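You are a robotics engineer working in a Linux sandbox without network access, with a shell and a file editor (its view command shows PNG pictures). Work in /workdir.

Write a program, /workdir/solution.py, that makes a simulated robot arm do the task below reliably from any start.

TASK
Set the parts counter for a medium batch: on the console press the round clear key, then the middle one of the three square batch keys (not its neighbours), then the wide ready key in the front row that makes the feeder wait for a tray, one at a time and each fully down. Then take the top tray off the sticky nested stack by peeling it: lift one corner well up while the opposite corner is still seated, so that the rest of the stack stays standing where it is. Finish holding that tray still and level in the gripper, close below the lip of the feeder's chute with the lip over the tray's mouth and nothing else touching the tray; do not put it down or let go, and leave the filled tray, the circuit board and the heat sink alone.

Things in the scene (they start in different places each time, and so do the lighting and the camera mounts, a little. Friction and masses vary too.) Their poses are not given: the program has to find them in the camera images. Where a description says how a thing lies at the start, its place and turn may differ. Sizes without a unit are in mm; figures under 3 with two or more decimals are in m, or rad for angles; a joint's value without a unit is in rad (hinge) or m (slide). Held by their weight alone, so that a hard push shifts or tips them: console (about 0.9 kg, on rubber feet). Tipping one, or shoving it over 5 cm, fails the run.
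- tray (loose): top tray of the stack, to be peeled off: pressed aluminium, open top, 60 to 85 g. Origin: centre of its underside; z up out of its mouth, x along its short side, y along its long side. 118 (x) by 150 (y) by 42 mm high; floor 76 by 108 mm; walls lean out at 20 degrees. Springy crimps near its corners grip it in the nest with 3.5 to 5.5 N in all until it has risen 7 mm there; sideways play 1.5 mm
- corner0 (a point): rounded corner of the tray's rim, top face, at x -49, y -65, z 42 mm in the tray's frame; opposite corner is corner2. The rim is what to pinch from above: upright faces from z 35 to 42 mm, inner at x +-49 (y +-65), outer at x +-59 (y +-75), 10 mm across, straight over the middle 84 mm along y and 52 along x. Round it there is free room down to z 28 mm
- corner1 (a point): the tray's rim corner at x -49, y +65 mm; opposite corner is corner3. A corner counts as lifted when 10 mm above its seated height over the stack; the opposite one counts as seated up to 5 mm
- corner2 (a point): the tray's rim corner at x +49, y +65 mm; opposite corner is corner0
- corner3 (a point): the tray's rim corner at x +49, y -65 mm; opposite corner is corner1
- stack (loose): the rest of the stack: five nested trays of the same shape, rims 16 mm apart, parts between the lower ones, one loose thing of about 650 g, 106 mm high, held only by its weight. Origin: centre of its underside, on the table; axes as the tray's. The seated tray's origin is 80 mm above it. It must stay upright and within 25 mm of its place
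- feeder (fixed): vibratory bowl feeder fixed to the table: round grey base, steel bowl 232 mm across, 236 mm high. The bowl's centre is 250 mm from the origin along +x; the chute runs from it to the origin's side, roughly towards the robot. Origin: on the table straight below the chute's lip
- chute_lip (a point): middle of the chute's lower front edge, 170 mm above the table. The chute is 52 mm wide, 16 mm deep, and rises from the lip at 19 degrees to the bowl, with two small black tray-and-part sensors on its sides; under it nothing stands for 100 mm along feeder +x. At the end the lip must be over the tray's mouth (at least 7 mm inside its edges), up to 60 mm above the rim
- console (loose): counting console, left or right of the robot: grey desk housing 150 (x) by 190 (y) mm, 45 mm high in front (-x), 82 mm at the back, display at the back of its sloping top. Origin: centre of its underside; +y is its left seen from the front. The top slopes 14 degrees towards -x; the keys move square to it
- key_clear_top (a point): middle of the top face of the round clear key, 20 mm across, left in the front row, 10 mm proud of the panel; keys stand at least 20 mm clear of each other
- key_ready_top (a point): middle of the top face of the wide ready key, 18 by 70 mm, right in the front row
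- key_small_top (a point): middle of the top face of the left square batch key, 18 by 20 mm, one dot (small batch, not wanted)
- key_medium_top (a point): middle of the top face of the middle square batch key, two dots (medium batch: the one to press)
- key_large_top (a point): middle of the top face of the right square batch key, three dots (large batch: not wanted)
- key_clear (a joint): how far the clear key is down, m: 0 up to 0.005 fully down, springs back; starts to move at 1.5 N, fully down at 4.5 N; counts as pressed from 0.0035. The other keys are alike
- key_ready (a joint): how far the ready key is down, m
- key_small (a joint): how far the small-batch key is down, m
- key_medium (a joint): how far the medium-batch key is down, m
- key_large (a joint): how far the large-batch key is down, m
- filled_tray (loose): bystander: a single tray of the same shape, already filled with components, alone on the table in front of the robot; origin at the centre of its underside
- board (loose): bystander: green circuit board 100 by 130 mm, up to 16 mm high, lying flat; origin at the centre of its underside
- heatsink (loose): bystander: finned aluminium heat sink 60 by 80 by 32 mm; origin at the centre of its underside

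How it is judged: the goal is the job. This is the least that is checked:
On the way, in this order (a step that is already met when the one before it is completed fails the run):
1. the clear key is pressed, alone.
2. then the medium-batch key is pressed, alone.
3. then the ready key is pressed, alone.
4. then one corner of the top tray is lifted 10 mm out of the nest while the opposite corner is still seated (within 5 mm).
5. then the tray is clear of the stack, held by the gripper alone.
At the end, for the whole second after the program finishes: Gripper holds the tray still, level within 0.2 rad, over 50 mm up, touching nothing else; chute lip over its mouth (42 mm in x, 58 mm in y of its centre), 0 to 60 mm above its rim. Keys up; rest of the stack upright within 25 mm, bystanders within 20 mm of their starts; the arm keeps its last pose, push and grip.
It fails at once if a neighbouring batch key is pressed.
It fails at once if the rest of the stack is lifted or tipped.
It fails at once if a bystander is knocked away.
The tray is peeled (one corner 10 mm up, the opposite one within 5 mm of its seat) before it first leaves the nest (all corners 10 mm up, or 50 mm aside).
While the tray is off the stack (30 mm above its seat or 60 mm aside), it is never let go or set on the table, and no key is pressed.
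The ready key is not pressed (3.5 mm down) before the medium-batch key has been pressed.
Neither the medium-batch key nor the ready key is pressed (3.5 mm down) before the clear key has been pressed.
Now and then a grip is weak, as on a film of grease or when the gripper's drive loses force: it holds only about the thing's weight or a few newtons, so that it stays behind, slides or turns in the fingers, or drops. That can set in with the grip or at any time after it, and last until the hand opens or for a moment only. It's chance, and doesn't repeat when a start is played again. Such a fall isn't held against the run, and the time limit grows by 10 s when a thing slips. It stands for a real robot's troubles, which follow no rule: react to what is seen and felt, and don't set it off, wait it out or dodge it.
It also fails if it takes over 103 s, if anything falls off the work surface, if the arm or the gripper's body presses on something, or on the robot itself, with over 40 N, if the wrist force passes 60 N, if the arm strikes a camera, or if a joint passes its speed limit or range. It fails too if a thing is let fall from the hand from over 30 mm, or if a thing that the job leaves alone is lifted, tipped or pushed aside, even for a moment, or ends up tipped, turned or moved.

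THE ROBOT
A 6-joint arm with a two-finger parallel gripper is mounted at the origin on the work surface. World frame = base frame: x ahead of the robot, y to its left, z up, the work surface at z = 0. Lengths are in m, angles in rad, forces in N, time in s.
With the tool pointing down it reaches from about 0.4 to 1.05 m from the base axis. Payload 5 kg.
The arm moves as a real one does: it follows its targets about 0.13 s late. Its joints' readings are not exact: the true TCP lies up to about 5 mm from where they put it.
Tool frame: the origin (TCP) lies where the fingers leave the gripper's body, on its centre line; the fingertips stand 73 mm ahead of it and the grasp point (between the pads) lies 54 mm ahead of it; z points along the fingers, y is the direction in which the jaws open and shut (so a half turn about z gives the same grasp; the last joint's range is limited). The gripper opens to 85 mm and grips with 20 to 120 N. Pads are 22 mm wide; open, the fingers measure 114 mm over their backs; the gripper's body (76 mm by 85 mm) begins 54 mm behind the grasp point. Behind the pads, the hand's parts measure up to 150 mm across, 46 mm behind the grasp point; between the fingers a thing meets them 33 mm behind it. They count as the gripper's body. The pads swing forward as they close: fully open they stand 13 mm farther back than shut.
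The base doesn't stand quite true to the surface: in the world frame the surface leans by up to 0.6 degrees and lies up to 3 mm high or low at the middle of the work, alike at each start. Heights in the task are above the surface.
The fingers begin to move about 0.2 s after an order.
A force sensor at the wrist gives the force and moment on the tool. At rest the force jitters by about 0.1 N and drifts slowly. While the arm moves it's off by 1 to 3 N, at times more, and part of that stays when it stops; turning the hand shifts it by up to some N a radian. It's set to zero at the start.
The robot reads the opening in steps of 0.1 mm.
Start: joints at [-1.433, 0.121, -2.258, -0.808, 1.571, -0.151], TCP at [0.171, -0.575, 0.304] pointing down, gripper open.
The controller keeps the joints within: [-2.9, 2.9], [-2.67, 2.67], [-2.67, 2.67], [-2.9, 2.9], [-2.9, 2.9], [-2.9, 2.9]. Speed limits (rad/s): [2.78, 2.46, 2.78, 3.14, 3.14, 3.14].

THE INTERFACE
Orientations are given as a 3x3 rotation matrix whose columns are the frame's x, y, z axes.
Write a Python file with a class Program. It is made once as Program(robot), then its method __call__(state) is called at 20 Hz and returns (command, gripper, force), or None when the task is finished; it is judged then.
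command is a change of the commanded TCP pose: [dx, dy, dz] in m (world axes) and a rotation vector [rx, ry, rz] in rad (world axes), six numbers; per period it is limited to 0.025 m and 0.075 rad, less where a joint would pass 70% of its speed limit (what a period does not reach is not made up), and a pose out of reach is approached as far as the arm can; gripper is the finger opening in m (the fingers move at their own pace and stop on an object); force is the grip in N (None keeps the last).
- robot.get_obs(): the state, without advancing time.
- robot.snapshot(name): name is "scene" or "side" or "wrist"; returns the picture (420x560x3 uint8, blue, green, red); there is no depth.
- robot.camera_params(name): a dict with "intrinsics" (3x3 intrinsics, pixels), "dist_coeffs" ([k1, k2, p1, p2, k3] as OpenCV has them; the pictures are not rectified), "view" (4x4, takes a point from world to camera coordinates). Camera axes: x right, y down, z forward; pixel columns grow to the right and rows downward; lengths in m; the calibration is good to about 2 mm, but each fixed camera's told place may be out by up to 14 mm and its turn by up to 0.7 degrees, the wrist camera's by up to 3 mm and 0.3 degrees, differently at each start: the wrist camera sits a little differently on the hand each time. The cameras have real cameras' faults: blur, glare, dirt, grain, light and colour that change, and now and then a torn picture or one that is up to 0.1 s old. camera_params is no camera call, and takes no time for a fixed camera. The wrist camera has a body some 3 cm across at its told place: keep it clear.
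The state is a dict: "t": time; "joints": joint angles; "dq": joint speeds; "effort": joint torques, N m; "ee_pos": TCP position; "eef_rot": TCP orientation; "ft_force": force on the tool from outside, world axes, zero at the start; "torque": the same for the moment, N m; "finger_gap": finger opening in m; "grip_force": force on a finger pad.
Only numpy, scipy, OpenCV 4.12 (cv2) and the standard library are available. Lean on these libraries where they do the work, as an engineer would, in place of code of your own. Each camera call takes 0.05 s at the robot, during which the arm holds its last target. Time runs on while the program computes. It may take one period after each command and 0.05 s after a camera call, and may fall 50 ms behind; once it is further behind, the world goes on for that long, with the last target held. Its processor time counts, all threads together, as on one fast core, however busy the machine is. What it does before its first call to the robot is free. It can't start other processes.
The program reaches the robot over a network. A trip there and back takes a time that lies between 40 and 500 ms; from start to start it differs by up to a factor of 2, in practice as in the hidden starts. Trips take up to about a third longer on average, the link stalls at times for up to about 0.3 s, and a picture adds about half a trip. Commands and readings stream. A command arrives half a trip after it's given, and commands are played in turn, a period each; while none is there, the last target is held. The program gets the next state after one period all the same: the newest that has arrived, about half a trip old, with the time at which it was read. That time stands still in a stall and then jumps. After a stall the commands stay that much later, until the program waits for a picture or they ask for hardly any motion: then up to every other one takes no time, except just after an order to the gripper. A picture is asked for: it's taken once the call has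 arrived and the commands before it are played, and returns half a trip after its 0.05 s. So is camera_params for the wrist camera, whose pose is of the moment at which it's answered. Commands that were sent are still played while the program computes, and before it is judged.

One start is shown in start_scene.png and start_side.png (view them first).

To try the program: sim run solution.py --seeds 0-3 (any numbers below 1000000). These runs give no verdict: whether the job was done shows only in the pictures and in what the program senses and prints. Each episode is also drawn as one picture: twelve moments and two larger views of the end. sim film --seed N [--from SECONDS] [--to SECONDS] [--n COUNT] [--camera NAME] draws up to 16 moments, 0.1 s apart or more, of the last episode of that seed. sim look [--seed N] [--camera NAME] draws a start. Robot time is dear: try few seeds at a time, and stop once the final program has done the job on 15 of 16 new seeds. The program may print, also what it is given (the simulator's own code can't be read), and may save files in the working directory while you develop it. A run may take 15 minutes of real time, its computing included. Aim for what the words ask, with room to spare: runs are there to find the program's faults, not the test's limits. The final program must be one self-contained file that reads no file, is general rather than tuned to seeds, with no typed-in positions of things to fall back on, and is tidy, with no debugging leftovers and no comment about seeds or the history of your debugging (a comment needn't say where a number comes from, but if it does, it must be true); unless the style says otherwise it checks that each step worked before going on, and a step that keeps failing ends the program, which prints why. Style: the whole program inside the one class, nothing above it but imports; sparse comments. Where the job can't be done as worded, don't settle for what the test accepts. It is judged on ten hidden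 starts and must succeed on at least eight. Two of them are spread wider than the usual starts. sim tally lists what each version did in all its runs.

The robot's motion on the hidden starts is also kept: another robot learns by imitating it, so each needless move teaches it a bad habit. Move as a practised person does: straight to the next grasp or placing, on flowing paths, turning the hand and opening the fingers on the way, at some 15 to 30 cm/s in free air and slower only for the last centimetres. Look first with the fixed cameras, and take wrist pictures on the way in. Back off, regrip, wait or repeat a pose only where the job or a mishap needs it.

View /workdir/start_scene.png

View /workdir/start_side.png

```bash
cd /workdir; ls -la; sim --help; nproc; python3 -c "import cv2,scipy,numpy;print(cv2.__version__,scipy.__version__,numpy.__version__)"; pip list 2>/dev/null
```

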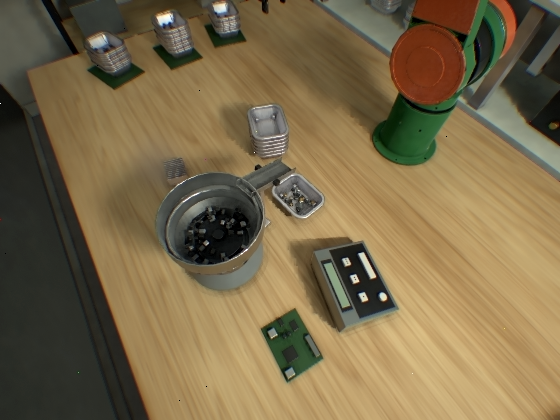

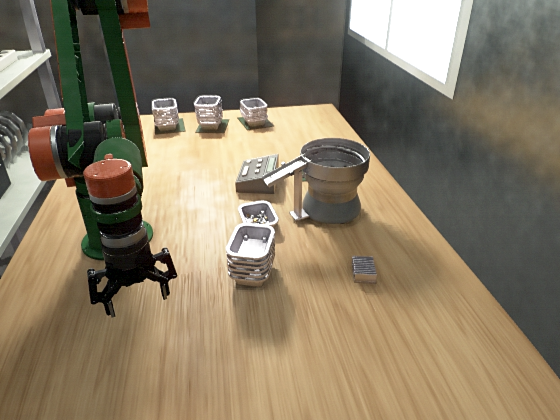

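```text
total 648
drwxr-xr-x  3 agent agent   4096 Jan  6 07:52 .
drwxr-xr-x 23 root  root    4096 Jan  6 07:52 ..
drwxr-xr-x  2 agent agent   4096 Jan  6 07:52 pics
-rw-r--r--  1 agent agent 316810 Jan  1  1970 start_scene.png
-rw-r--r--  1 agent agent 329569 Jan  1  1970 start_side.png
usage: sim [-h] {run,look,film,tally} ...

positional arguments:
  {run,look,film,tally}

options:
  -h, --help            show this help message and exit
4
4.12.0 1.16.1 2.3.5
```

```bash
cd /workdir; sim run --help; sim look --help; sim film --help; sim tally; ls pics; for s in 0 1 2 3; do sim look --seed $s; done
```

```text
usage: sim run [-h] [--seeds SEEDS] [--film] program

positional arguments:
  program

options:
  -h, --help     show this help message and exit
  --seeds SEEDS
  --film
usage: sim look [-h] [--seed SEED] [--camera CAMERA]

options:
  -h, --help       show this help message and exit
  --seed SEED
  --camera CAMERA
usage: sim film [-h] [--seed SEED] [--from START] [--to STOP] [--n N]
                [--camera CAMERA]

options:
  -h, --help       show this help message and exit
  --seed SEED
  --from START
  --to STOP
  --n N
  --camera CAMERA
no runs yet
picture: /workdir/pics/look_1.png
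picture: /workdir/pics/look_2.png
picture: /workdir/pics/look_3.png
picture: /workdir/pics/look_4.png
```

View /workdir/pics/look_1.png

View /workdir/pics/look_2.png

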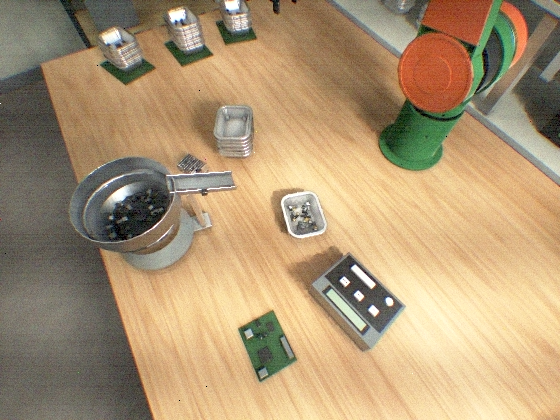

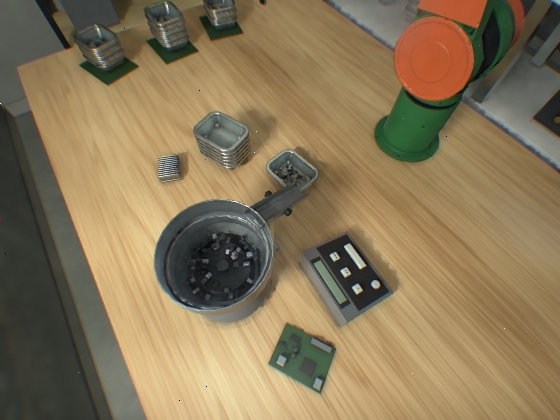

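```bash
cd /workdir; mkdir -p data; cat > cap.py <<'E'
import numpy as np, cv2, pickle, time, os
class Program:
    def __init__(s, robot):
        s.r=robot
    def __call__(s, st):
        d={'st':st}
        for n in ['scene','side','wrist']:
            d[n]=[s.r.snapshot(n) for _ in range(2 if n!='wrist' else 1)]
            d[n+'_p']=s.r.camera_params(n)
            print(n, s.r.get_obs()['t'])
        k=len(os.listdir('data'))
        pickle.dump(d,open('data/c%03d_%d.pkl'%(k,time.time()*1000%100000),'wb'))
        np.set_printoptions(precision=4,suppress=True)
        print(st); print({k:v for k,v in d.items() if k.endswith('_p')})
        return None
E
time sim run cap.py --seeds 0; ls data pics
```

```text
seed 0: ran (2.59 s)
  peaks (forces smoothed over 0.04 s; joint_speed as a share of its limit): {'wrist_N': 0.03, 'joint_speed': 0.0}
  printed:
    scene 0.4
    side 0.8667
    wrist 1.2333
    {'t': 0.0, 'joints': array([-1.4331,  0.1213, -2.2587, -0.808 ,  1.5708, -0.1511]), 'dq': array([ 0.0011, -0.0007, -0.0025, -0.0008, -0.002 , -0.0001]), 'effort': array([ -0.2148, -52.003 ,  31.994 ,  -8.3757,  -0.0049,   0.0067]), 'ee_pos': array([ 0.1708, -0.5748,  0.3033]), 'eef_rot': array([[ 0.2848, -0.9586, -0.0002],
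           [-0.9586, -0.2848,  0.0011],
           [-0.0011, -0.0002, -1.    ]]), 'ft_force': array([0., 0., 0.]), 'torque': array([-0.0001, -0.001 ,  0.0006]), 'grip_force': 0.0, 'finger_gap': 0.085344}
    {'scene_p': {'intrinsics': array([[296.3975,   0.    , 276.9013],
           [  0.    , 295.5925, 203.3837],
           [  0.    ,   0.    ,   1.    ]]), 'dist_coeffs': array([ 0.057, -0.05 ,  0.   ,  0.   ,  0.   ]), 'view': array([[-0.8569,  0.5152,  0.0161,  0.4592],
           [ 0.443 ,  0.7521, -0.4881, -0.198 ],
           [-0.2635, -0.4111, -0.8727,  1.0725],
           [ 0.    ,  0.    ,  0.    ,  1.    ]])}, 'side_p': {'intrinsics': array([[419.3   ,   0.    , 281.1625],
           [  0.    , 419.3   , 184.3   ],
           [  0.    ,   0.    ,   1.    ]]), 'dist_coeffs': array([ 0.16, -0.22,  0.  ,  0.  ,  0.  ]), 'view': array([[ 0.9859, -0.1674,  0.0015, -0.5555],
           [-0.0835, -0.5   , -0.862 ,  0.1517],
           [ 0.145 ,  0.8497, -0.5069,  1.3788],
           [ 0.    ,  0.    ,  0.    ,  1.    ]])}, 'wrist_p': {'intrinsics': array([[378.0525,   0.    , 281.1538],
           [  0.    , 377.5712, 212.2737],
           [  0.    ,   0.    ,   1.    ]]), 'dist_coeffs': array([-0.0553,  0.0627, -0.0009,  0.0009, -0.0205]), 'view': array([[-0.9589, -0.2837, -0.0002,  0.0269],
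           [-0.2703,  0.9135,  0.3041,  0.5323],
           [-0.0861,  0.2916, -0.9526,  0.5623],
           [ 0.    ,  0.    ,  0.    ,  1.    ]])}}
1 run
data:
c000_28163.pkl

pics:
look_1.png
look_2.png
look_3.png
look_4.png

real	0m4.612s
user	0m0.029s
sys	0m0.004s
```

```bash
cd /workdir; sim run cap.py --seeds 1-15 | grep -E "^seed|wrist [0-9]"; cat > v.py <<'E'
import pickle,glob,cv2,numpy as np
np.set_printoptions(precision=4,suppress=True)
F=sorted(glob.glob('data/c*.pkl'))
D=[pickle.load(open(f,'rb')) for f in F]
for n in ['scene','side']:
    for k in range(0,16,8):
        ims=[d[n][0] for d in D[k:k+8]]
        ims.append(D[k]['wrist'][0])
        cv2.imwrite(f'm_{n}{k}.png',np.vstack([np.hstack(ims[i:i+3]) for i in (0,3,6)]))
for d in D:
    for n in ['scene','side']:
        V=d[n+'_p']['view'];print(n,-V[:3,:3].T@V[:3,3],V[2,:3],end=' ')
    T=np.eye(4);T[:3,:3]=d['st']['eef_rot'];T[:3,3]=d['st']['ee_pos']
    C=np.linalg.inv(T)@np.linalg.inv(d['wrist_p']['view'])
    print(C[:3,3],C[:3,2], d['st']['ee_pos'])
print(C)
E
python3 v.py
```

```text
seed 1: ran (2.33 s)
    wrist 0.9917
seed 2: ran (2.45 s)
    wrist 1.1083
seed 3: ran (2.55 s)
    wrist 1.1917
seed 4: ran (2.88 s)
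    wrist 1.5
seed 5: ran (2.54 s)
    wrist 1.1833
seed 6: ran (2.53 s)
    wrist 1.175
seed 7: ran (3.03 s)
    wrist 1.65
seed 8: ran (2.41 s)
    wrist 1.0583
seed 9: ran (2.41 s)
    wrist 1.0583
seed 10: ran (2.97 s)
    wrist 1.6
seed 11: ran (2.35 s)
    wrist 0.9917
seed 12: ran (3.06 s)
    wrist 1.6833
seed 13: ran (2.75 s)
    wrist 1.3833
seed 14: ran (2.89 s)
    wrist 1.5083
seed 15: ran (2.32 s)
    wrist 0.9583
scene [0.7639 0.3533 0.8319] [-0.2635 -0.4111 -0.8727] side [ 0.3603 -1.1887  0.8305] [ 0.145   0.8497 -0.5069] [ 0.0784 -0.026  -0.0706] [-0.303  -0.0004  0.953 ] [ 0.1708 -0.5748  0.3033]
scene [0.7806 0.366  0.8099] [-0.2632 -0.4339 -0.8617] side [ 0.3586 -1.1666  0.8692] [ 0.1604  0.8325 -0.5304] [ 0.0784 -0.026  -0.0706] [-0.303  -0.0004  0.953 ] [ 0.1708 -0.5748  0.3033]
scene [0.7702 0.3346 0.7857] [-0.2725 -0.3958 -0.877 ] side [ 0.3601 -1.1753  0.846 ] [ 0.1475  0.8413 -0.5201] [ 0.0784 -0.026  -0.0706] [-0.303  -0.0004  0.953 ] [ 0.1708 -0.5748  0.3033]
scene [0.7824 0.3524 0.8116] [-0.263  -0.424  -0.8666] side [ 0.3397 -1.1572  0.8352] [ 0.1605  0.84   -0.5183] [ 0.0784 -0.026  -0.0706] [-0.303  -0.0004  0.953 ] [ 0.1708 -0.5748  0.3033]
scene [0.7792 0.375  0.8183] [-0.296  -0.4224 -0.8567] side [ 0.3753 -1.2053  0.8605] [ 0.1129  0.8489 -0.5163] [ 0.0784 -0.026  -0.0706] [-0.303  -0.0004  0.953 ] [ 0.1708 -0.5748  0.3033]
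scene [0.7674 0.3543 0.8233] [-0.255  -0.4054 -0.8779] side [ 0.3572 -1.1808  0.8501] [ 0.1447  0.851  -0.5048] [ 0.0784 -0.026  -0.0706] [-0.303  -0.0004  0.953 ] [ 0.1708 -0.5748  0.3033]
scene [0.774  0.3463 0.8144] [-0.2476 -0.4301 -0.8682] side [ 0.3387 -1.1795  0.8558] [ 0.1523  0.8503 -0.5038] [ 0.0784 -0.026  -0.0706] [-0.303  -0.0004  0.953 ] [ 0.1708 -0.5748  0.3033]
scene [0.756  0.343  0.7878] [-0.2565 -0.4307 -0.8653] side [ 0.3399 -1.1887  0.8558] [ 0.1382  0.8439 -0.5185] [ 0.0784 -0.026  -0.0706] [-0.303  -0.0004  0.953 ] [ 0.1708 -0.5748  0.3033]
scene [0.8018 0.3576 0.7873] [-0.3092 -0.4545 -0.8353] side [ 0.3726 -1.1918  0.8747] [ 0.1369  0.8411 -0.5232] [ 0.0784 -0.026  -0.0706] [-0.303  -0.0004  0.953 ] [ 0.1708 -0.5748  0.3033]
scene [0.7665 0.3649 0.8009] [-0.2546 -0.4345 -0.8639] side [ 0.3719 -1.1697  0.8507] [ 0.1359  0.846  -0.5156] [ 0.0784 -0.026  -0.0706] [-0.303  -0.0004  0.953 ] [ 0.1708 -0.5748  0.3033]
scene [0.7669 0.3656 0.814 ] [-0.2323 -0.4172 -0.8786] side [ 0.3767 -1.1633  0.875 ] [ 0.1353  0.8425 -0.5215] [ 0.0784 -0.026  -0.0706] [-0.303  -0.0004  0.953 ] [ 0.1708 -0.5748  0.3033]
scene [0.7572 0.372  0.811 ] [-0.2664 -0.4398 -0.8577] side [ 0.3699 -1.1919  0.8818] [ 0.118   0.8449 -0.5217] [ 0.0784 -0.026  -0.0706] [-0.303  -0.0004  0.953 ] [ 0.1708 -0.5748  0.3033]
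scene [0.7689 0.3657 0.8199] [-0.248  -0.4507 -0.8575] side [ 0.3405 -1.1654  0.8694] [ 0.1502  0.8393 -0.5225] [ 0.0784 -0.026  -0.0706] [-0.303  -0.0004  0.953 ] [ 0.1708 -0.5748  0.3033]
scene [0.7842 0.3606 0.817 ] [-0.2997 -0.4206 -0.8563] side [ 0.3468 -1.1824  0.8686] [ 0.1497  0.8458 -0.5121] [ 0.0784 -0.026  -0.0706] [-0.303  -0.0004  0.953 ] [ 0.1708 -0.5748  0.3033]
scene [0.7804 0.3497 0.8063] [-0.2561 -0.4087 -0.876 ] side [ 0.3504 -1.1916  0.8496] [ 0.1484  0.8458 -0.5124] [ 0.0784 -0.026  -0.0706] [-0.303  -0.0003  0.953 ] [ 0.1708 -0.5748  0.3033]
scene [0.7632 0.3302 0.7946] [-0.2612 -0.3957 -0.8804] side [ 0.3545 -1.1729  0.8626] [ 0.1562  0.8411 -0.5178] [ 0.0784 -0.026  -0.0706] [-0.303  -0.0004  0.953 ] [ 0.1708 -0.5748  0.3033]
[[-0.0012 -0.953  -0.303   0.0784]
 [ 1.     -0.0011 -0.0004 -0.026 ]
 [ 0.     -0.303   0.953  -0.0706]
 [ 0.      0.      0.      1.    ]]
```

View /workdir/m_scene0.png

View /workdir/m_scene8.png

View /workdir/m_side0.png

View /workdir/m_side8.png

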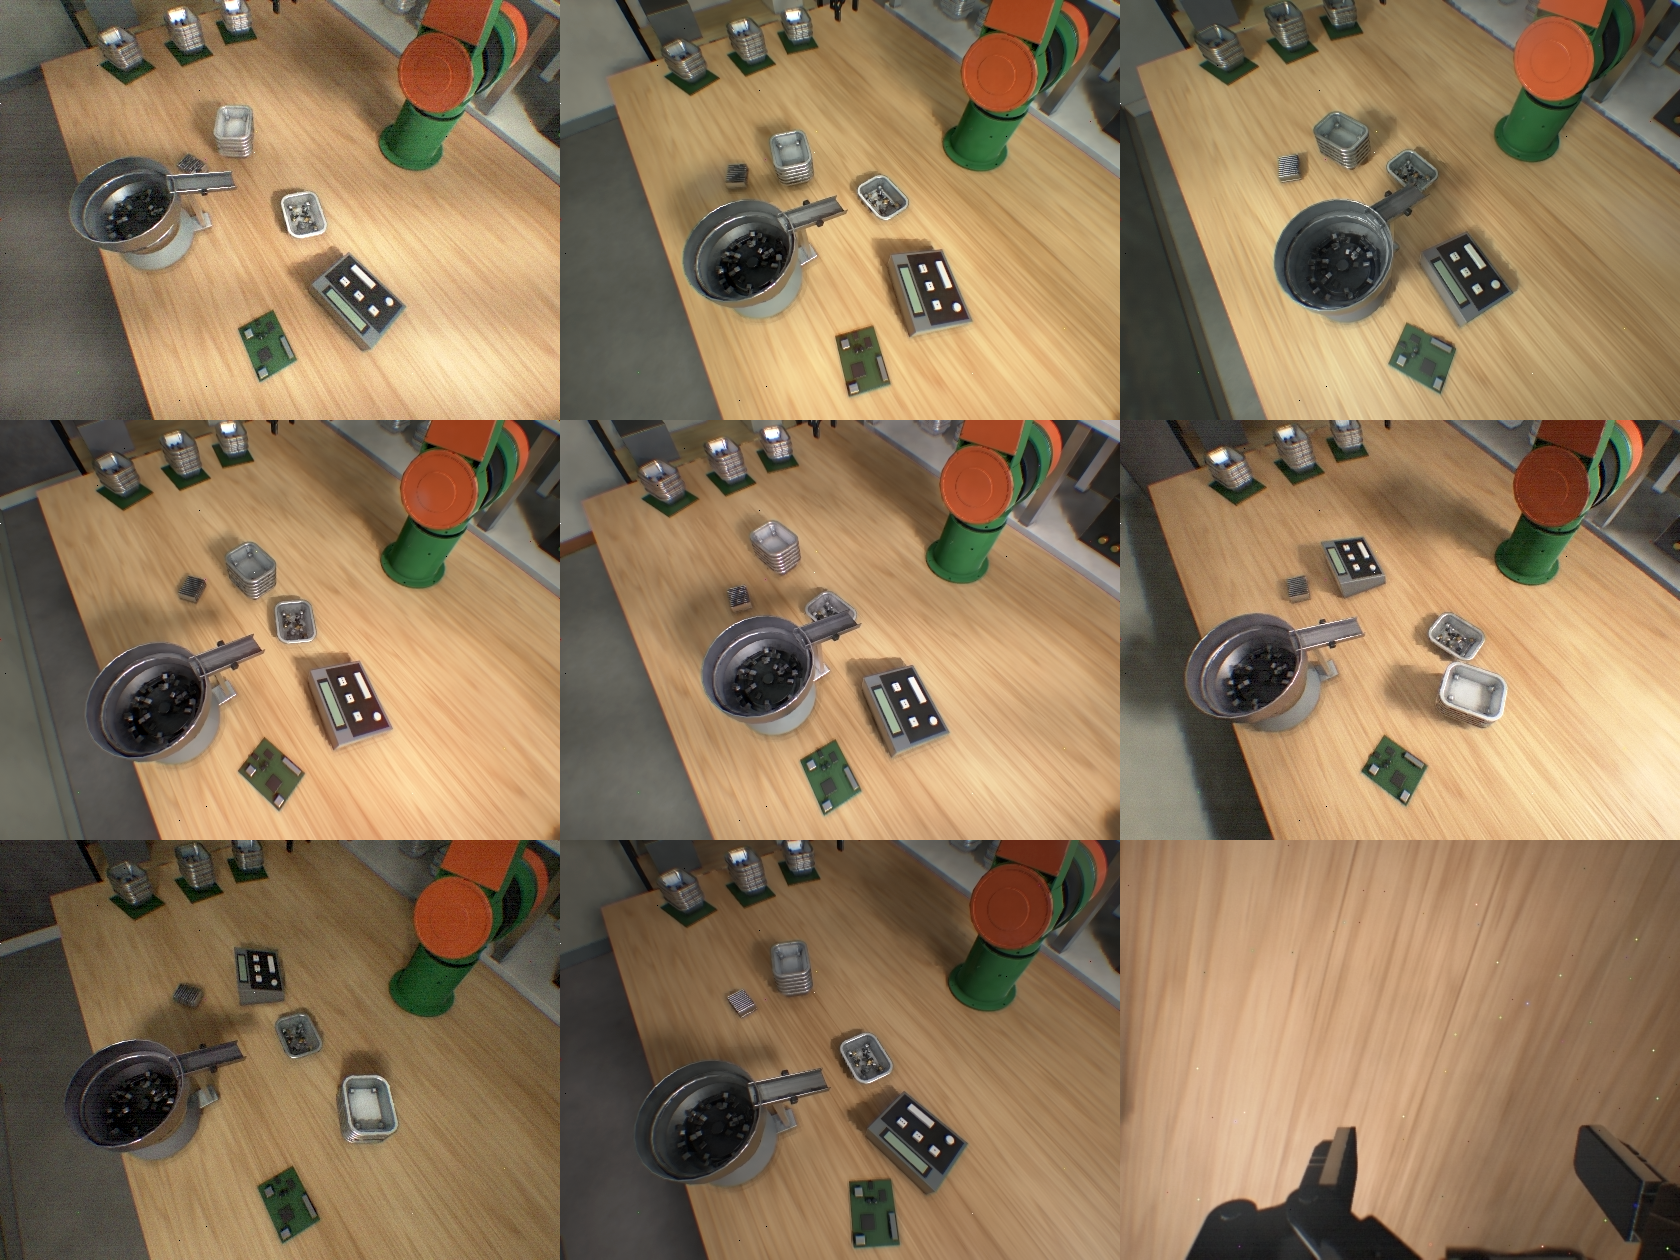

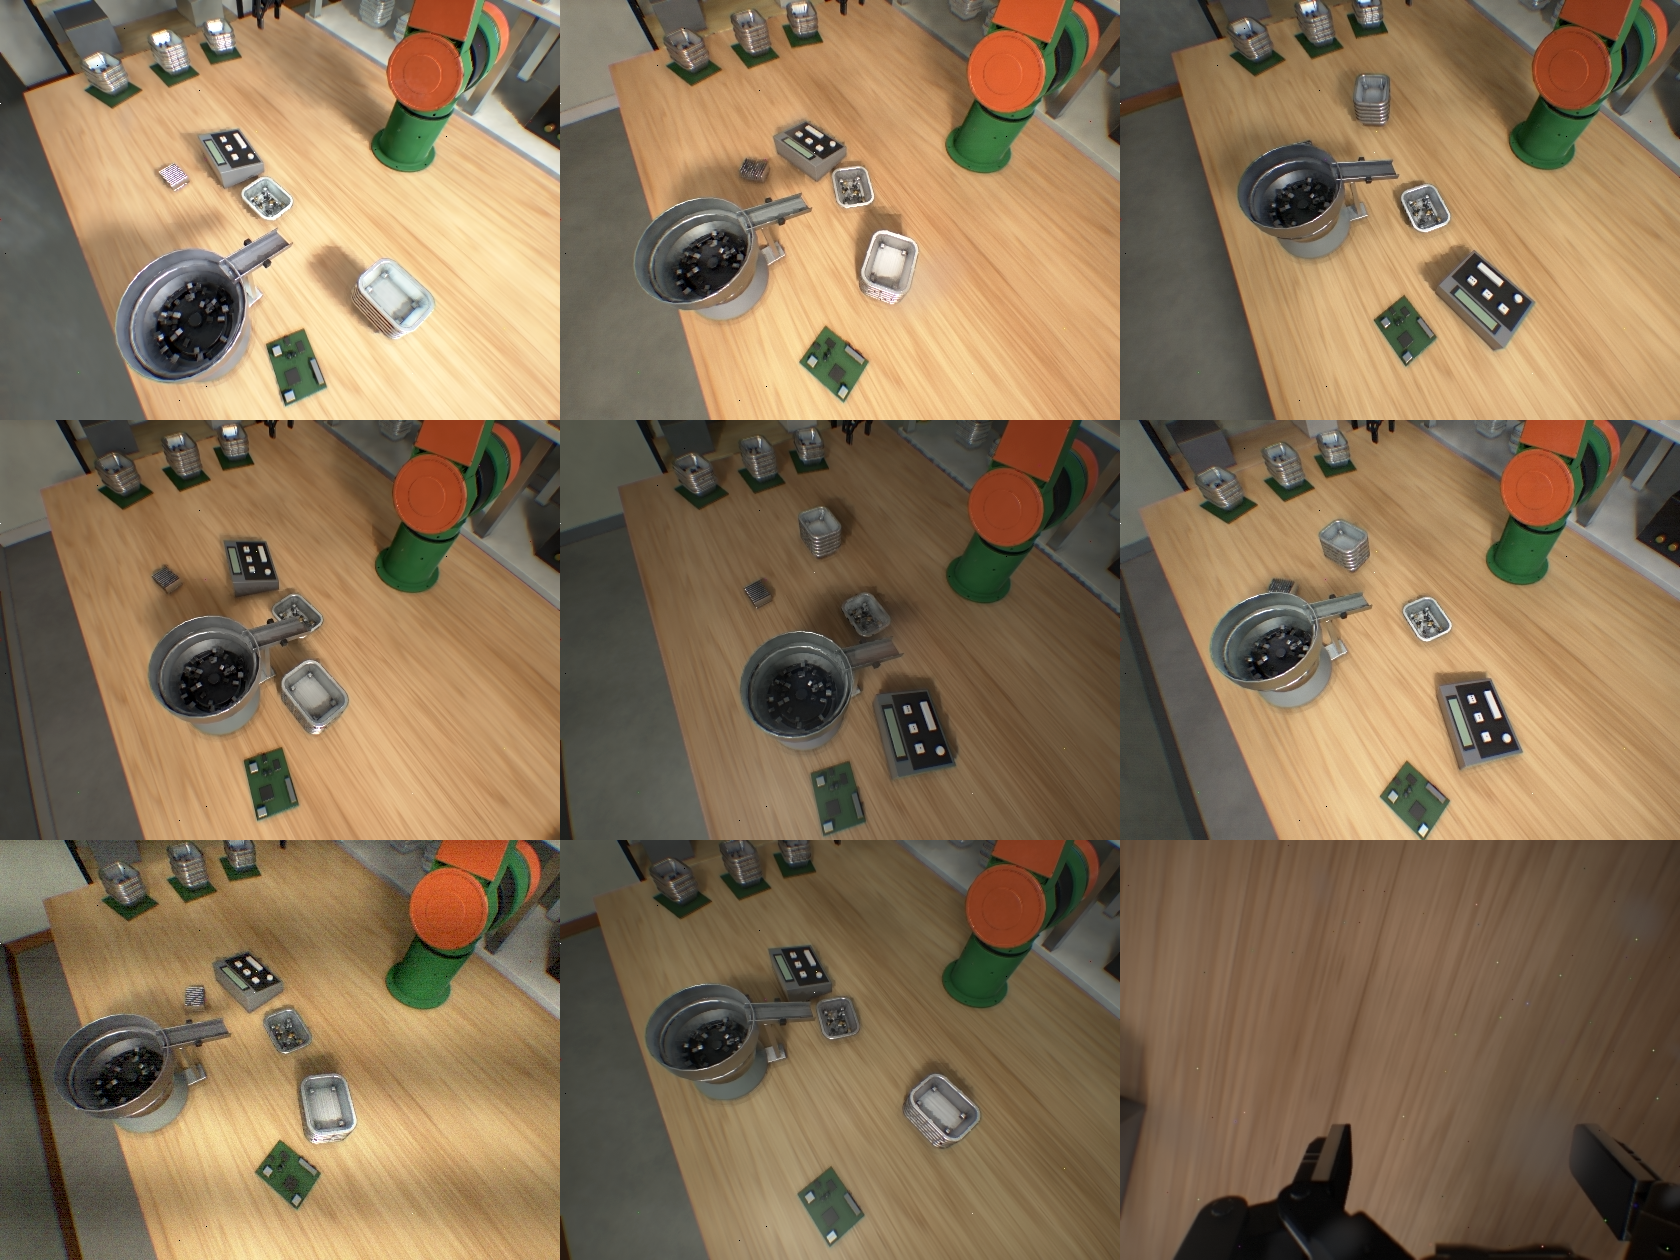

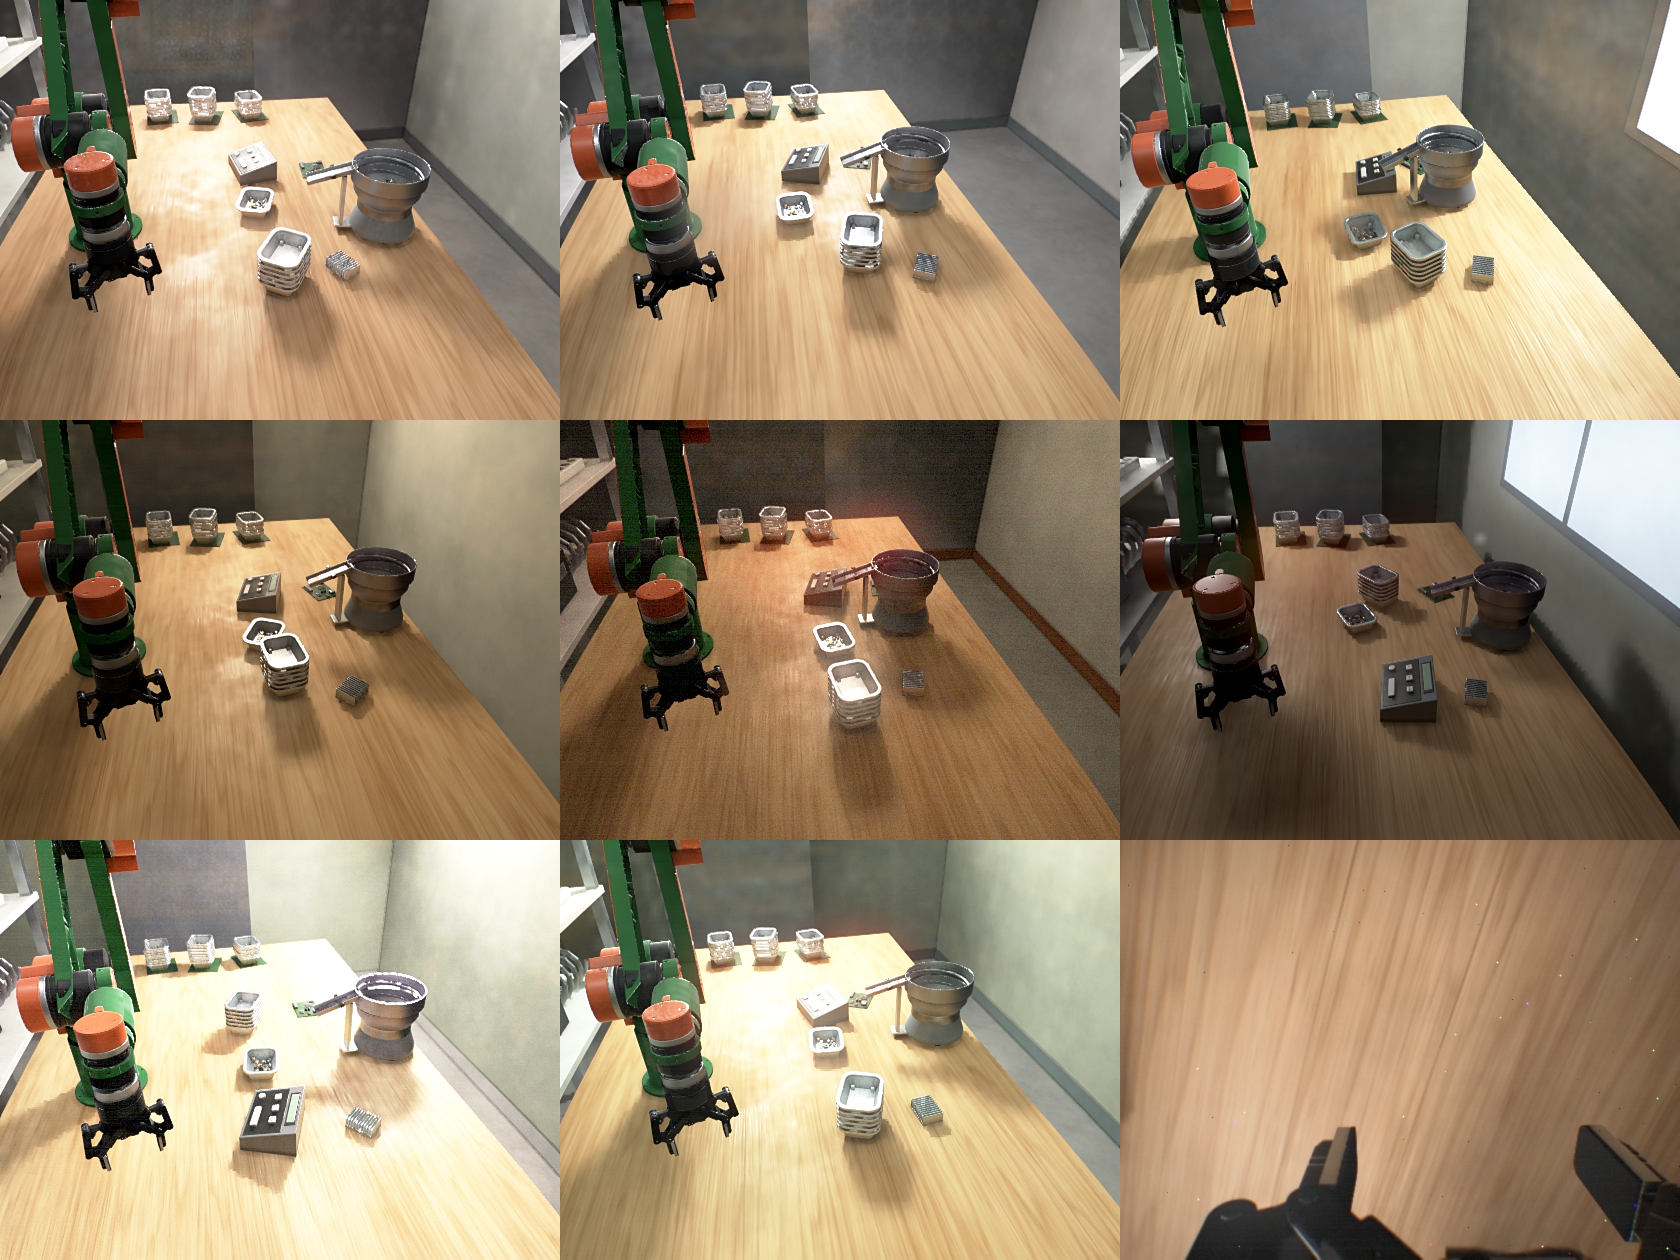

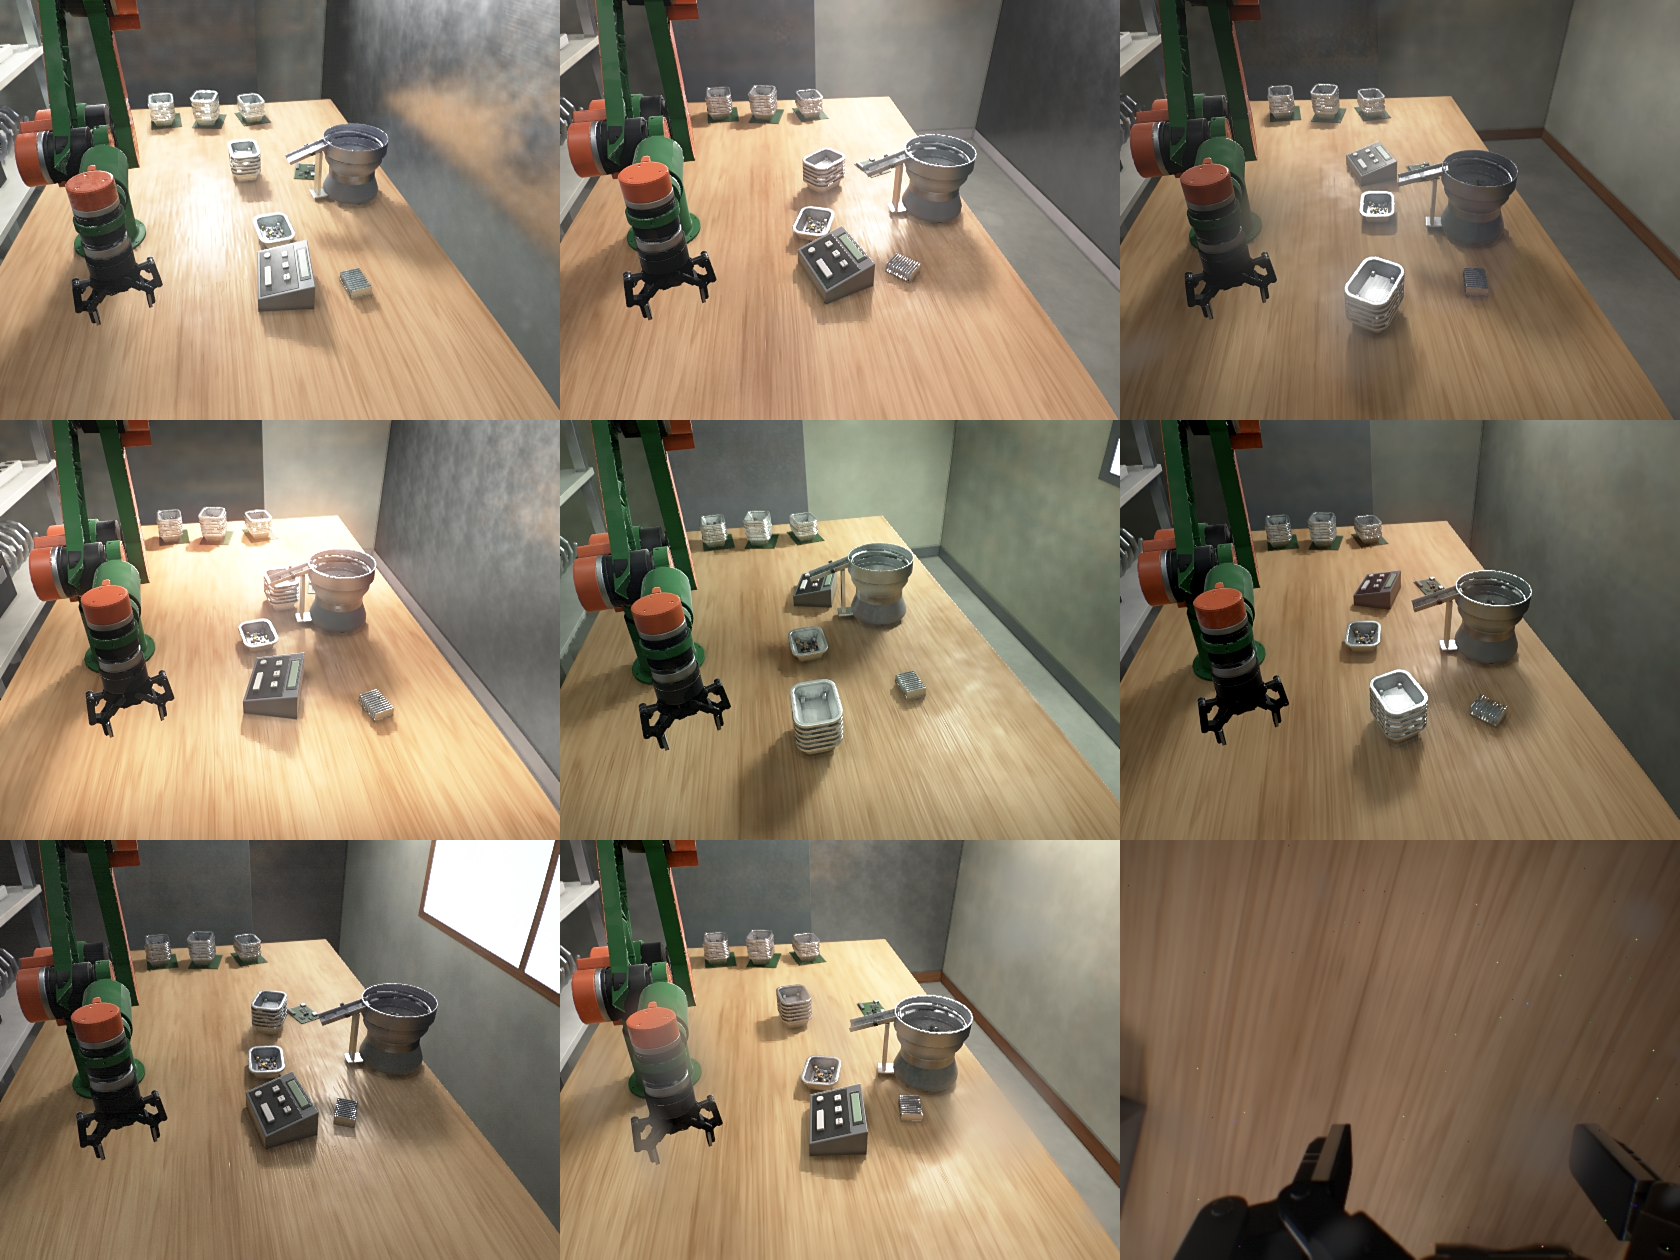

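```bash
cd /workdir; cat > lib.py <<'E'
import pickle,glob,cv2,numpy as np
np.set_printoptions(precision=4,suppress=True,linewidth=150)
D=[pickle.load(open(f,'rb')) for f in sorted(glob.glob('data/c*.pkl'))]
def proj(p,P):
    V=p['view'];K=p['intrinsics'];k=p['dist_coeffs']
    c=P@V[:3,:3].T+V[:3,3]
    x=c[...,0]/c[...,2];y=c[...,1]/c[...,2];r=x*x+y*y
    f=1+r*(k[0]+r*(k[1]+r*k[4]))
    return np.stack([K[0,0]*(x*f+2*k[2]*x*y+k[3]*(r+2*x*x))+K[0,2],K[1,1]*(y*f+k[2]*(r+2*y*y)+2*k[3]*x*y)+K[1,2]],-1)
def ortho(im,p,z,x0,x1,y0,y1,s):
    X,Y=np.meshgrid(np.arange(x0,x1,s),np.arange(y1,y0,-s))
    u=proj(p,np.stack([X,Y,X*0+z],-1)).astype(np.float32)
    return cv2.remap(im,u[...,0],u[...,1],cv2.INTER_CUBIC)
E
python3 -c "
from lib import *
ims=[ortho(d['scene'][0],d['scene_p'],0.122,.3,1.1,-.5,.5,.002) for d in D[:8]]
cv2.imwrite('a.png',np.vstack([np.hstack(ims[:4]),np.hstack(ims[4:])]))
a=cv2.resize(D[1]['scene'][0][110:360,100:440],None,fx=4,fy=4,interpolation=cv2.INTER_CUBIC)
cv2.imwrite('b.png',a)
a=cv2.resize(D[1]['side'][0][110:300,200:420],None,fx=5,fy=5,interpolation=cv2.INTER_CUBIC)
cv2.imwrite('c.png',a)
"
```

View /workdir/a.png

View /workdir/b.png

View /workdir/c.png

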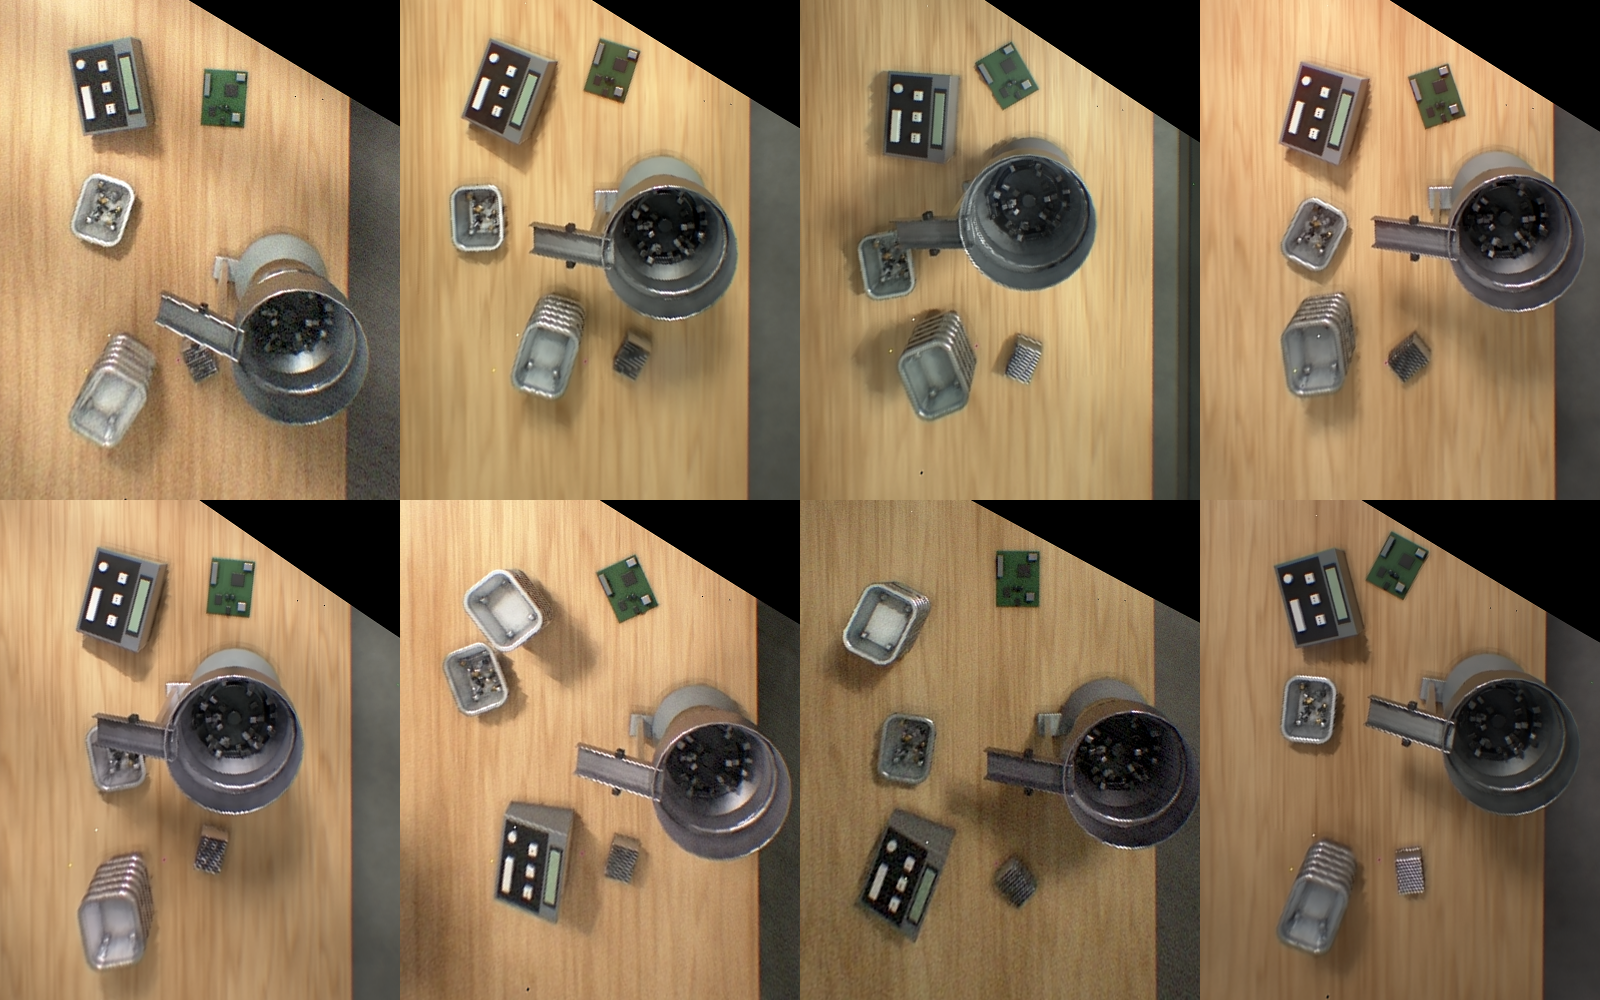

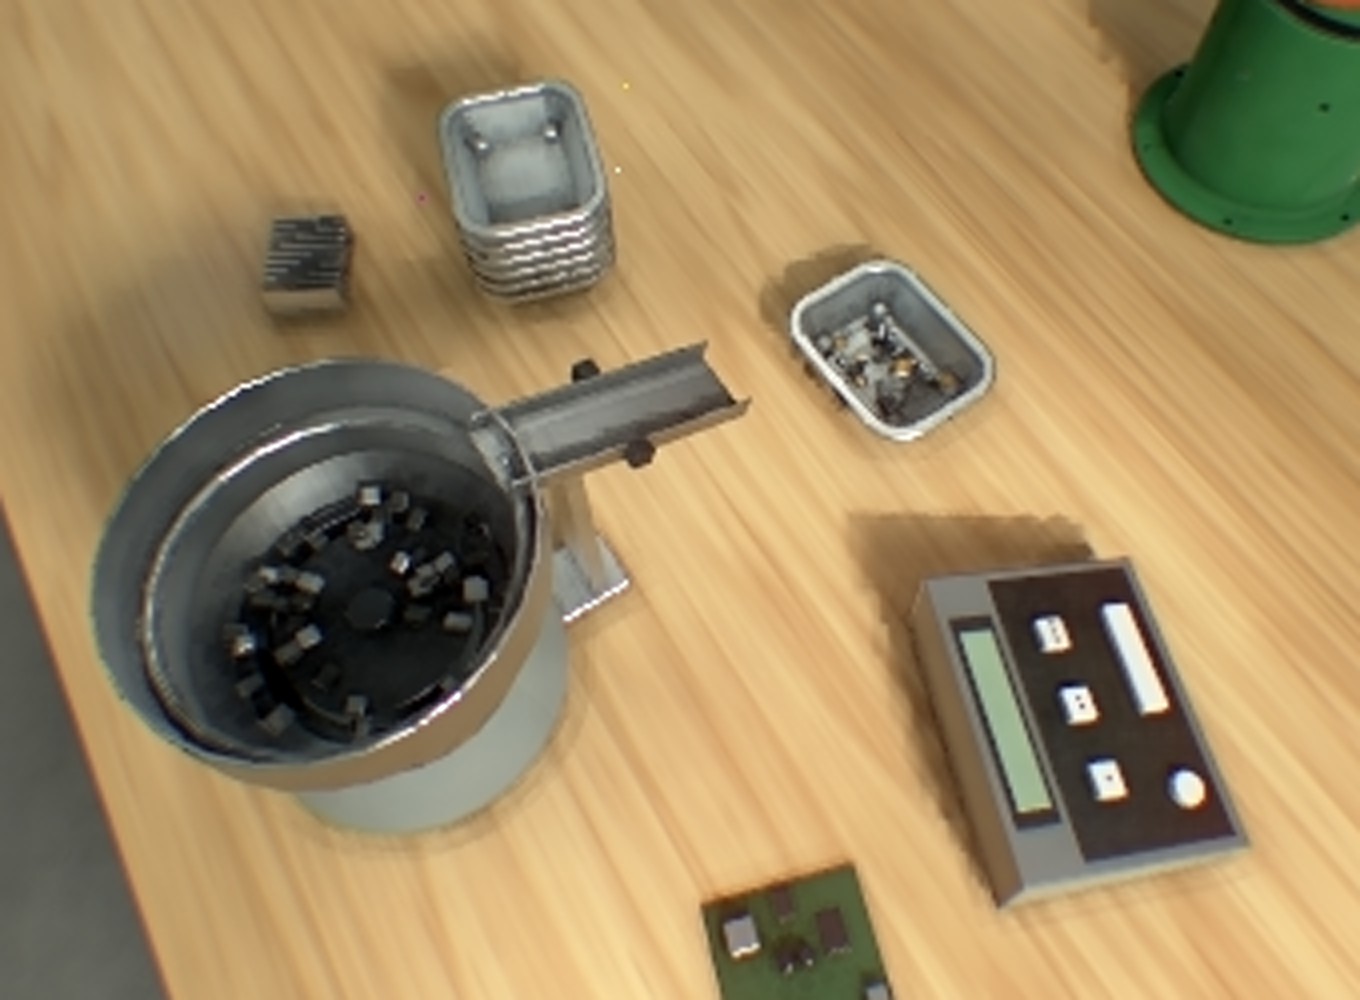

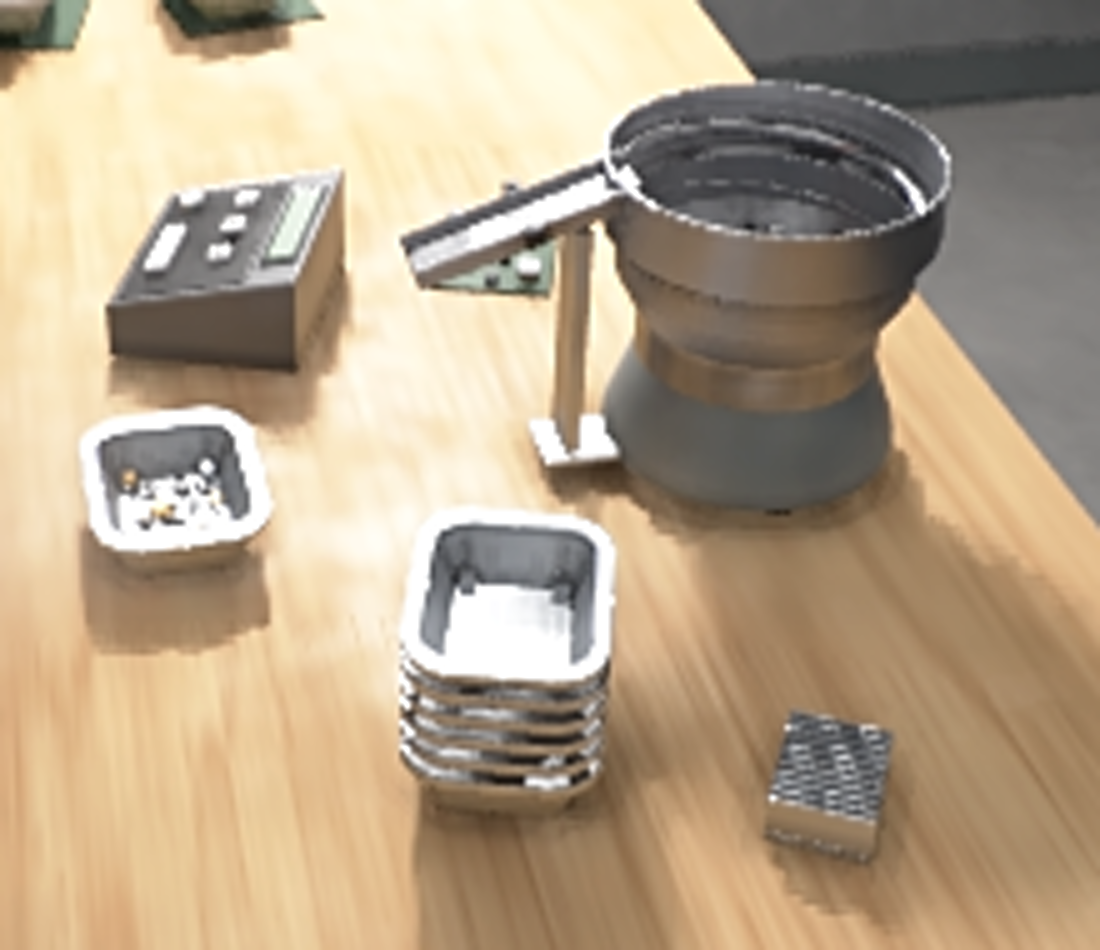

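```bash
cd /workdir; python3 -c "
from lib import *
def g(a): return (255*(a/255.)**0.6).astype(np.uint8)
rows=[]
for i in (0,1,2):
  d=D[i];im=g(d['wrist'][0])
  T=np.eye(4);T[:3,:3]=d['st']['eef_rot'];T[:3,3]=d['st']['ee_pos']
  p=dict(d['wrist_p']);p['view']=p['view']@T
  big=cv2.resize(im,None,fx=5,fy=5,interpolation=cv2.INTER_CUBIC)
  for s in (-1,1):
    P=np.array([[x,s*y,z] for x in (-.011,.011) for y in (.0427,.0497) for z in (.06,.0225)])
    for u in proj(p,P): cv2.circle(big,tuple(((u+.5)*5).astype(int)),3,(0,0,255),-1)
  rows.append(np.hstack([big[1350:2100,700:1350],big[1350:2100,2150:2800]])[:600])
cv2.imwrite('a.png',np.vstack(rows[:2]))
print([d['st']['finger_gap'] for d in D])
"
```

View /workdir/a.png

```text
[0.085344, 0.085344, 0.085344, 0.085344, 0.085344, 0.085344, 0.085344, 0.085344, 0.085344, 0.085344, 0.085344, 0.085344, 0.085344, 0.085344, 0.085344, 0.085344]
```

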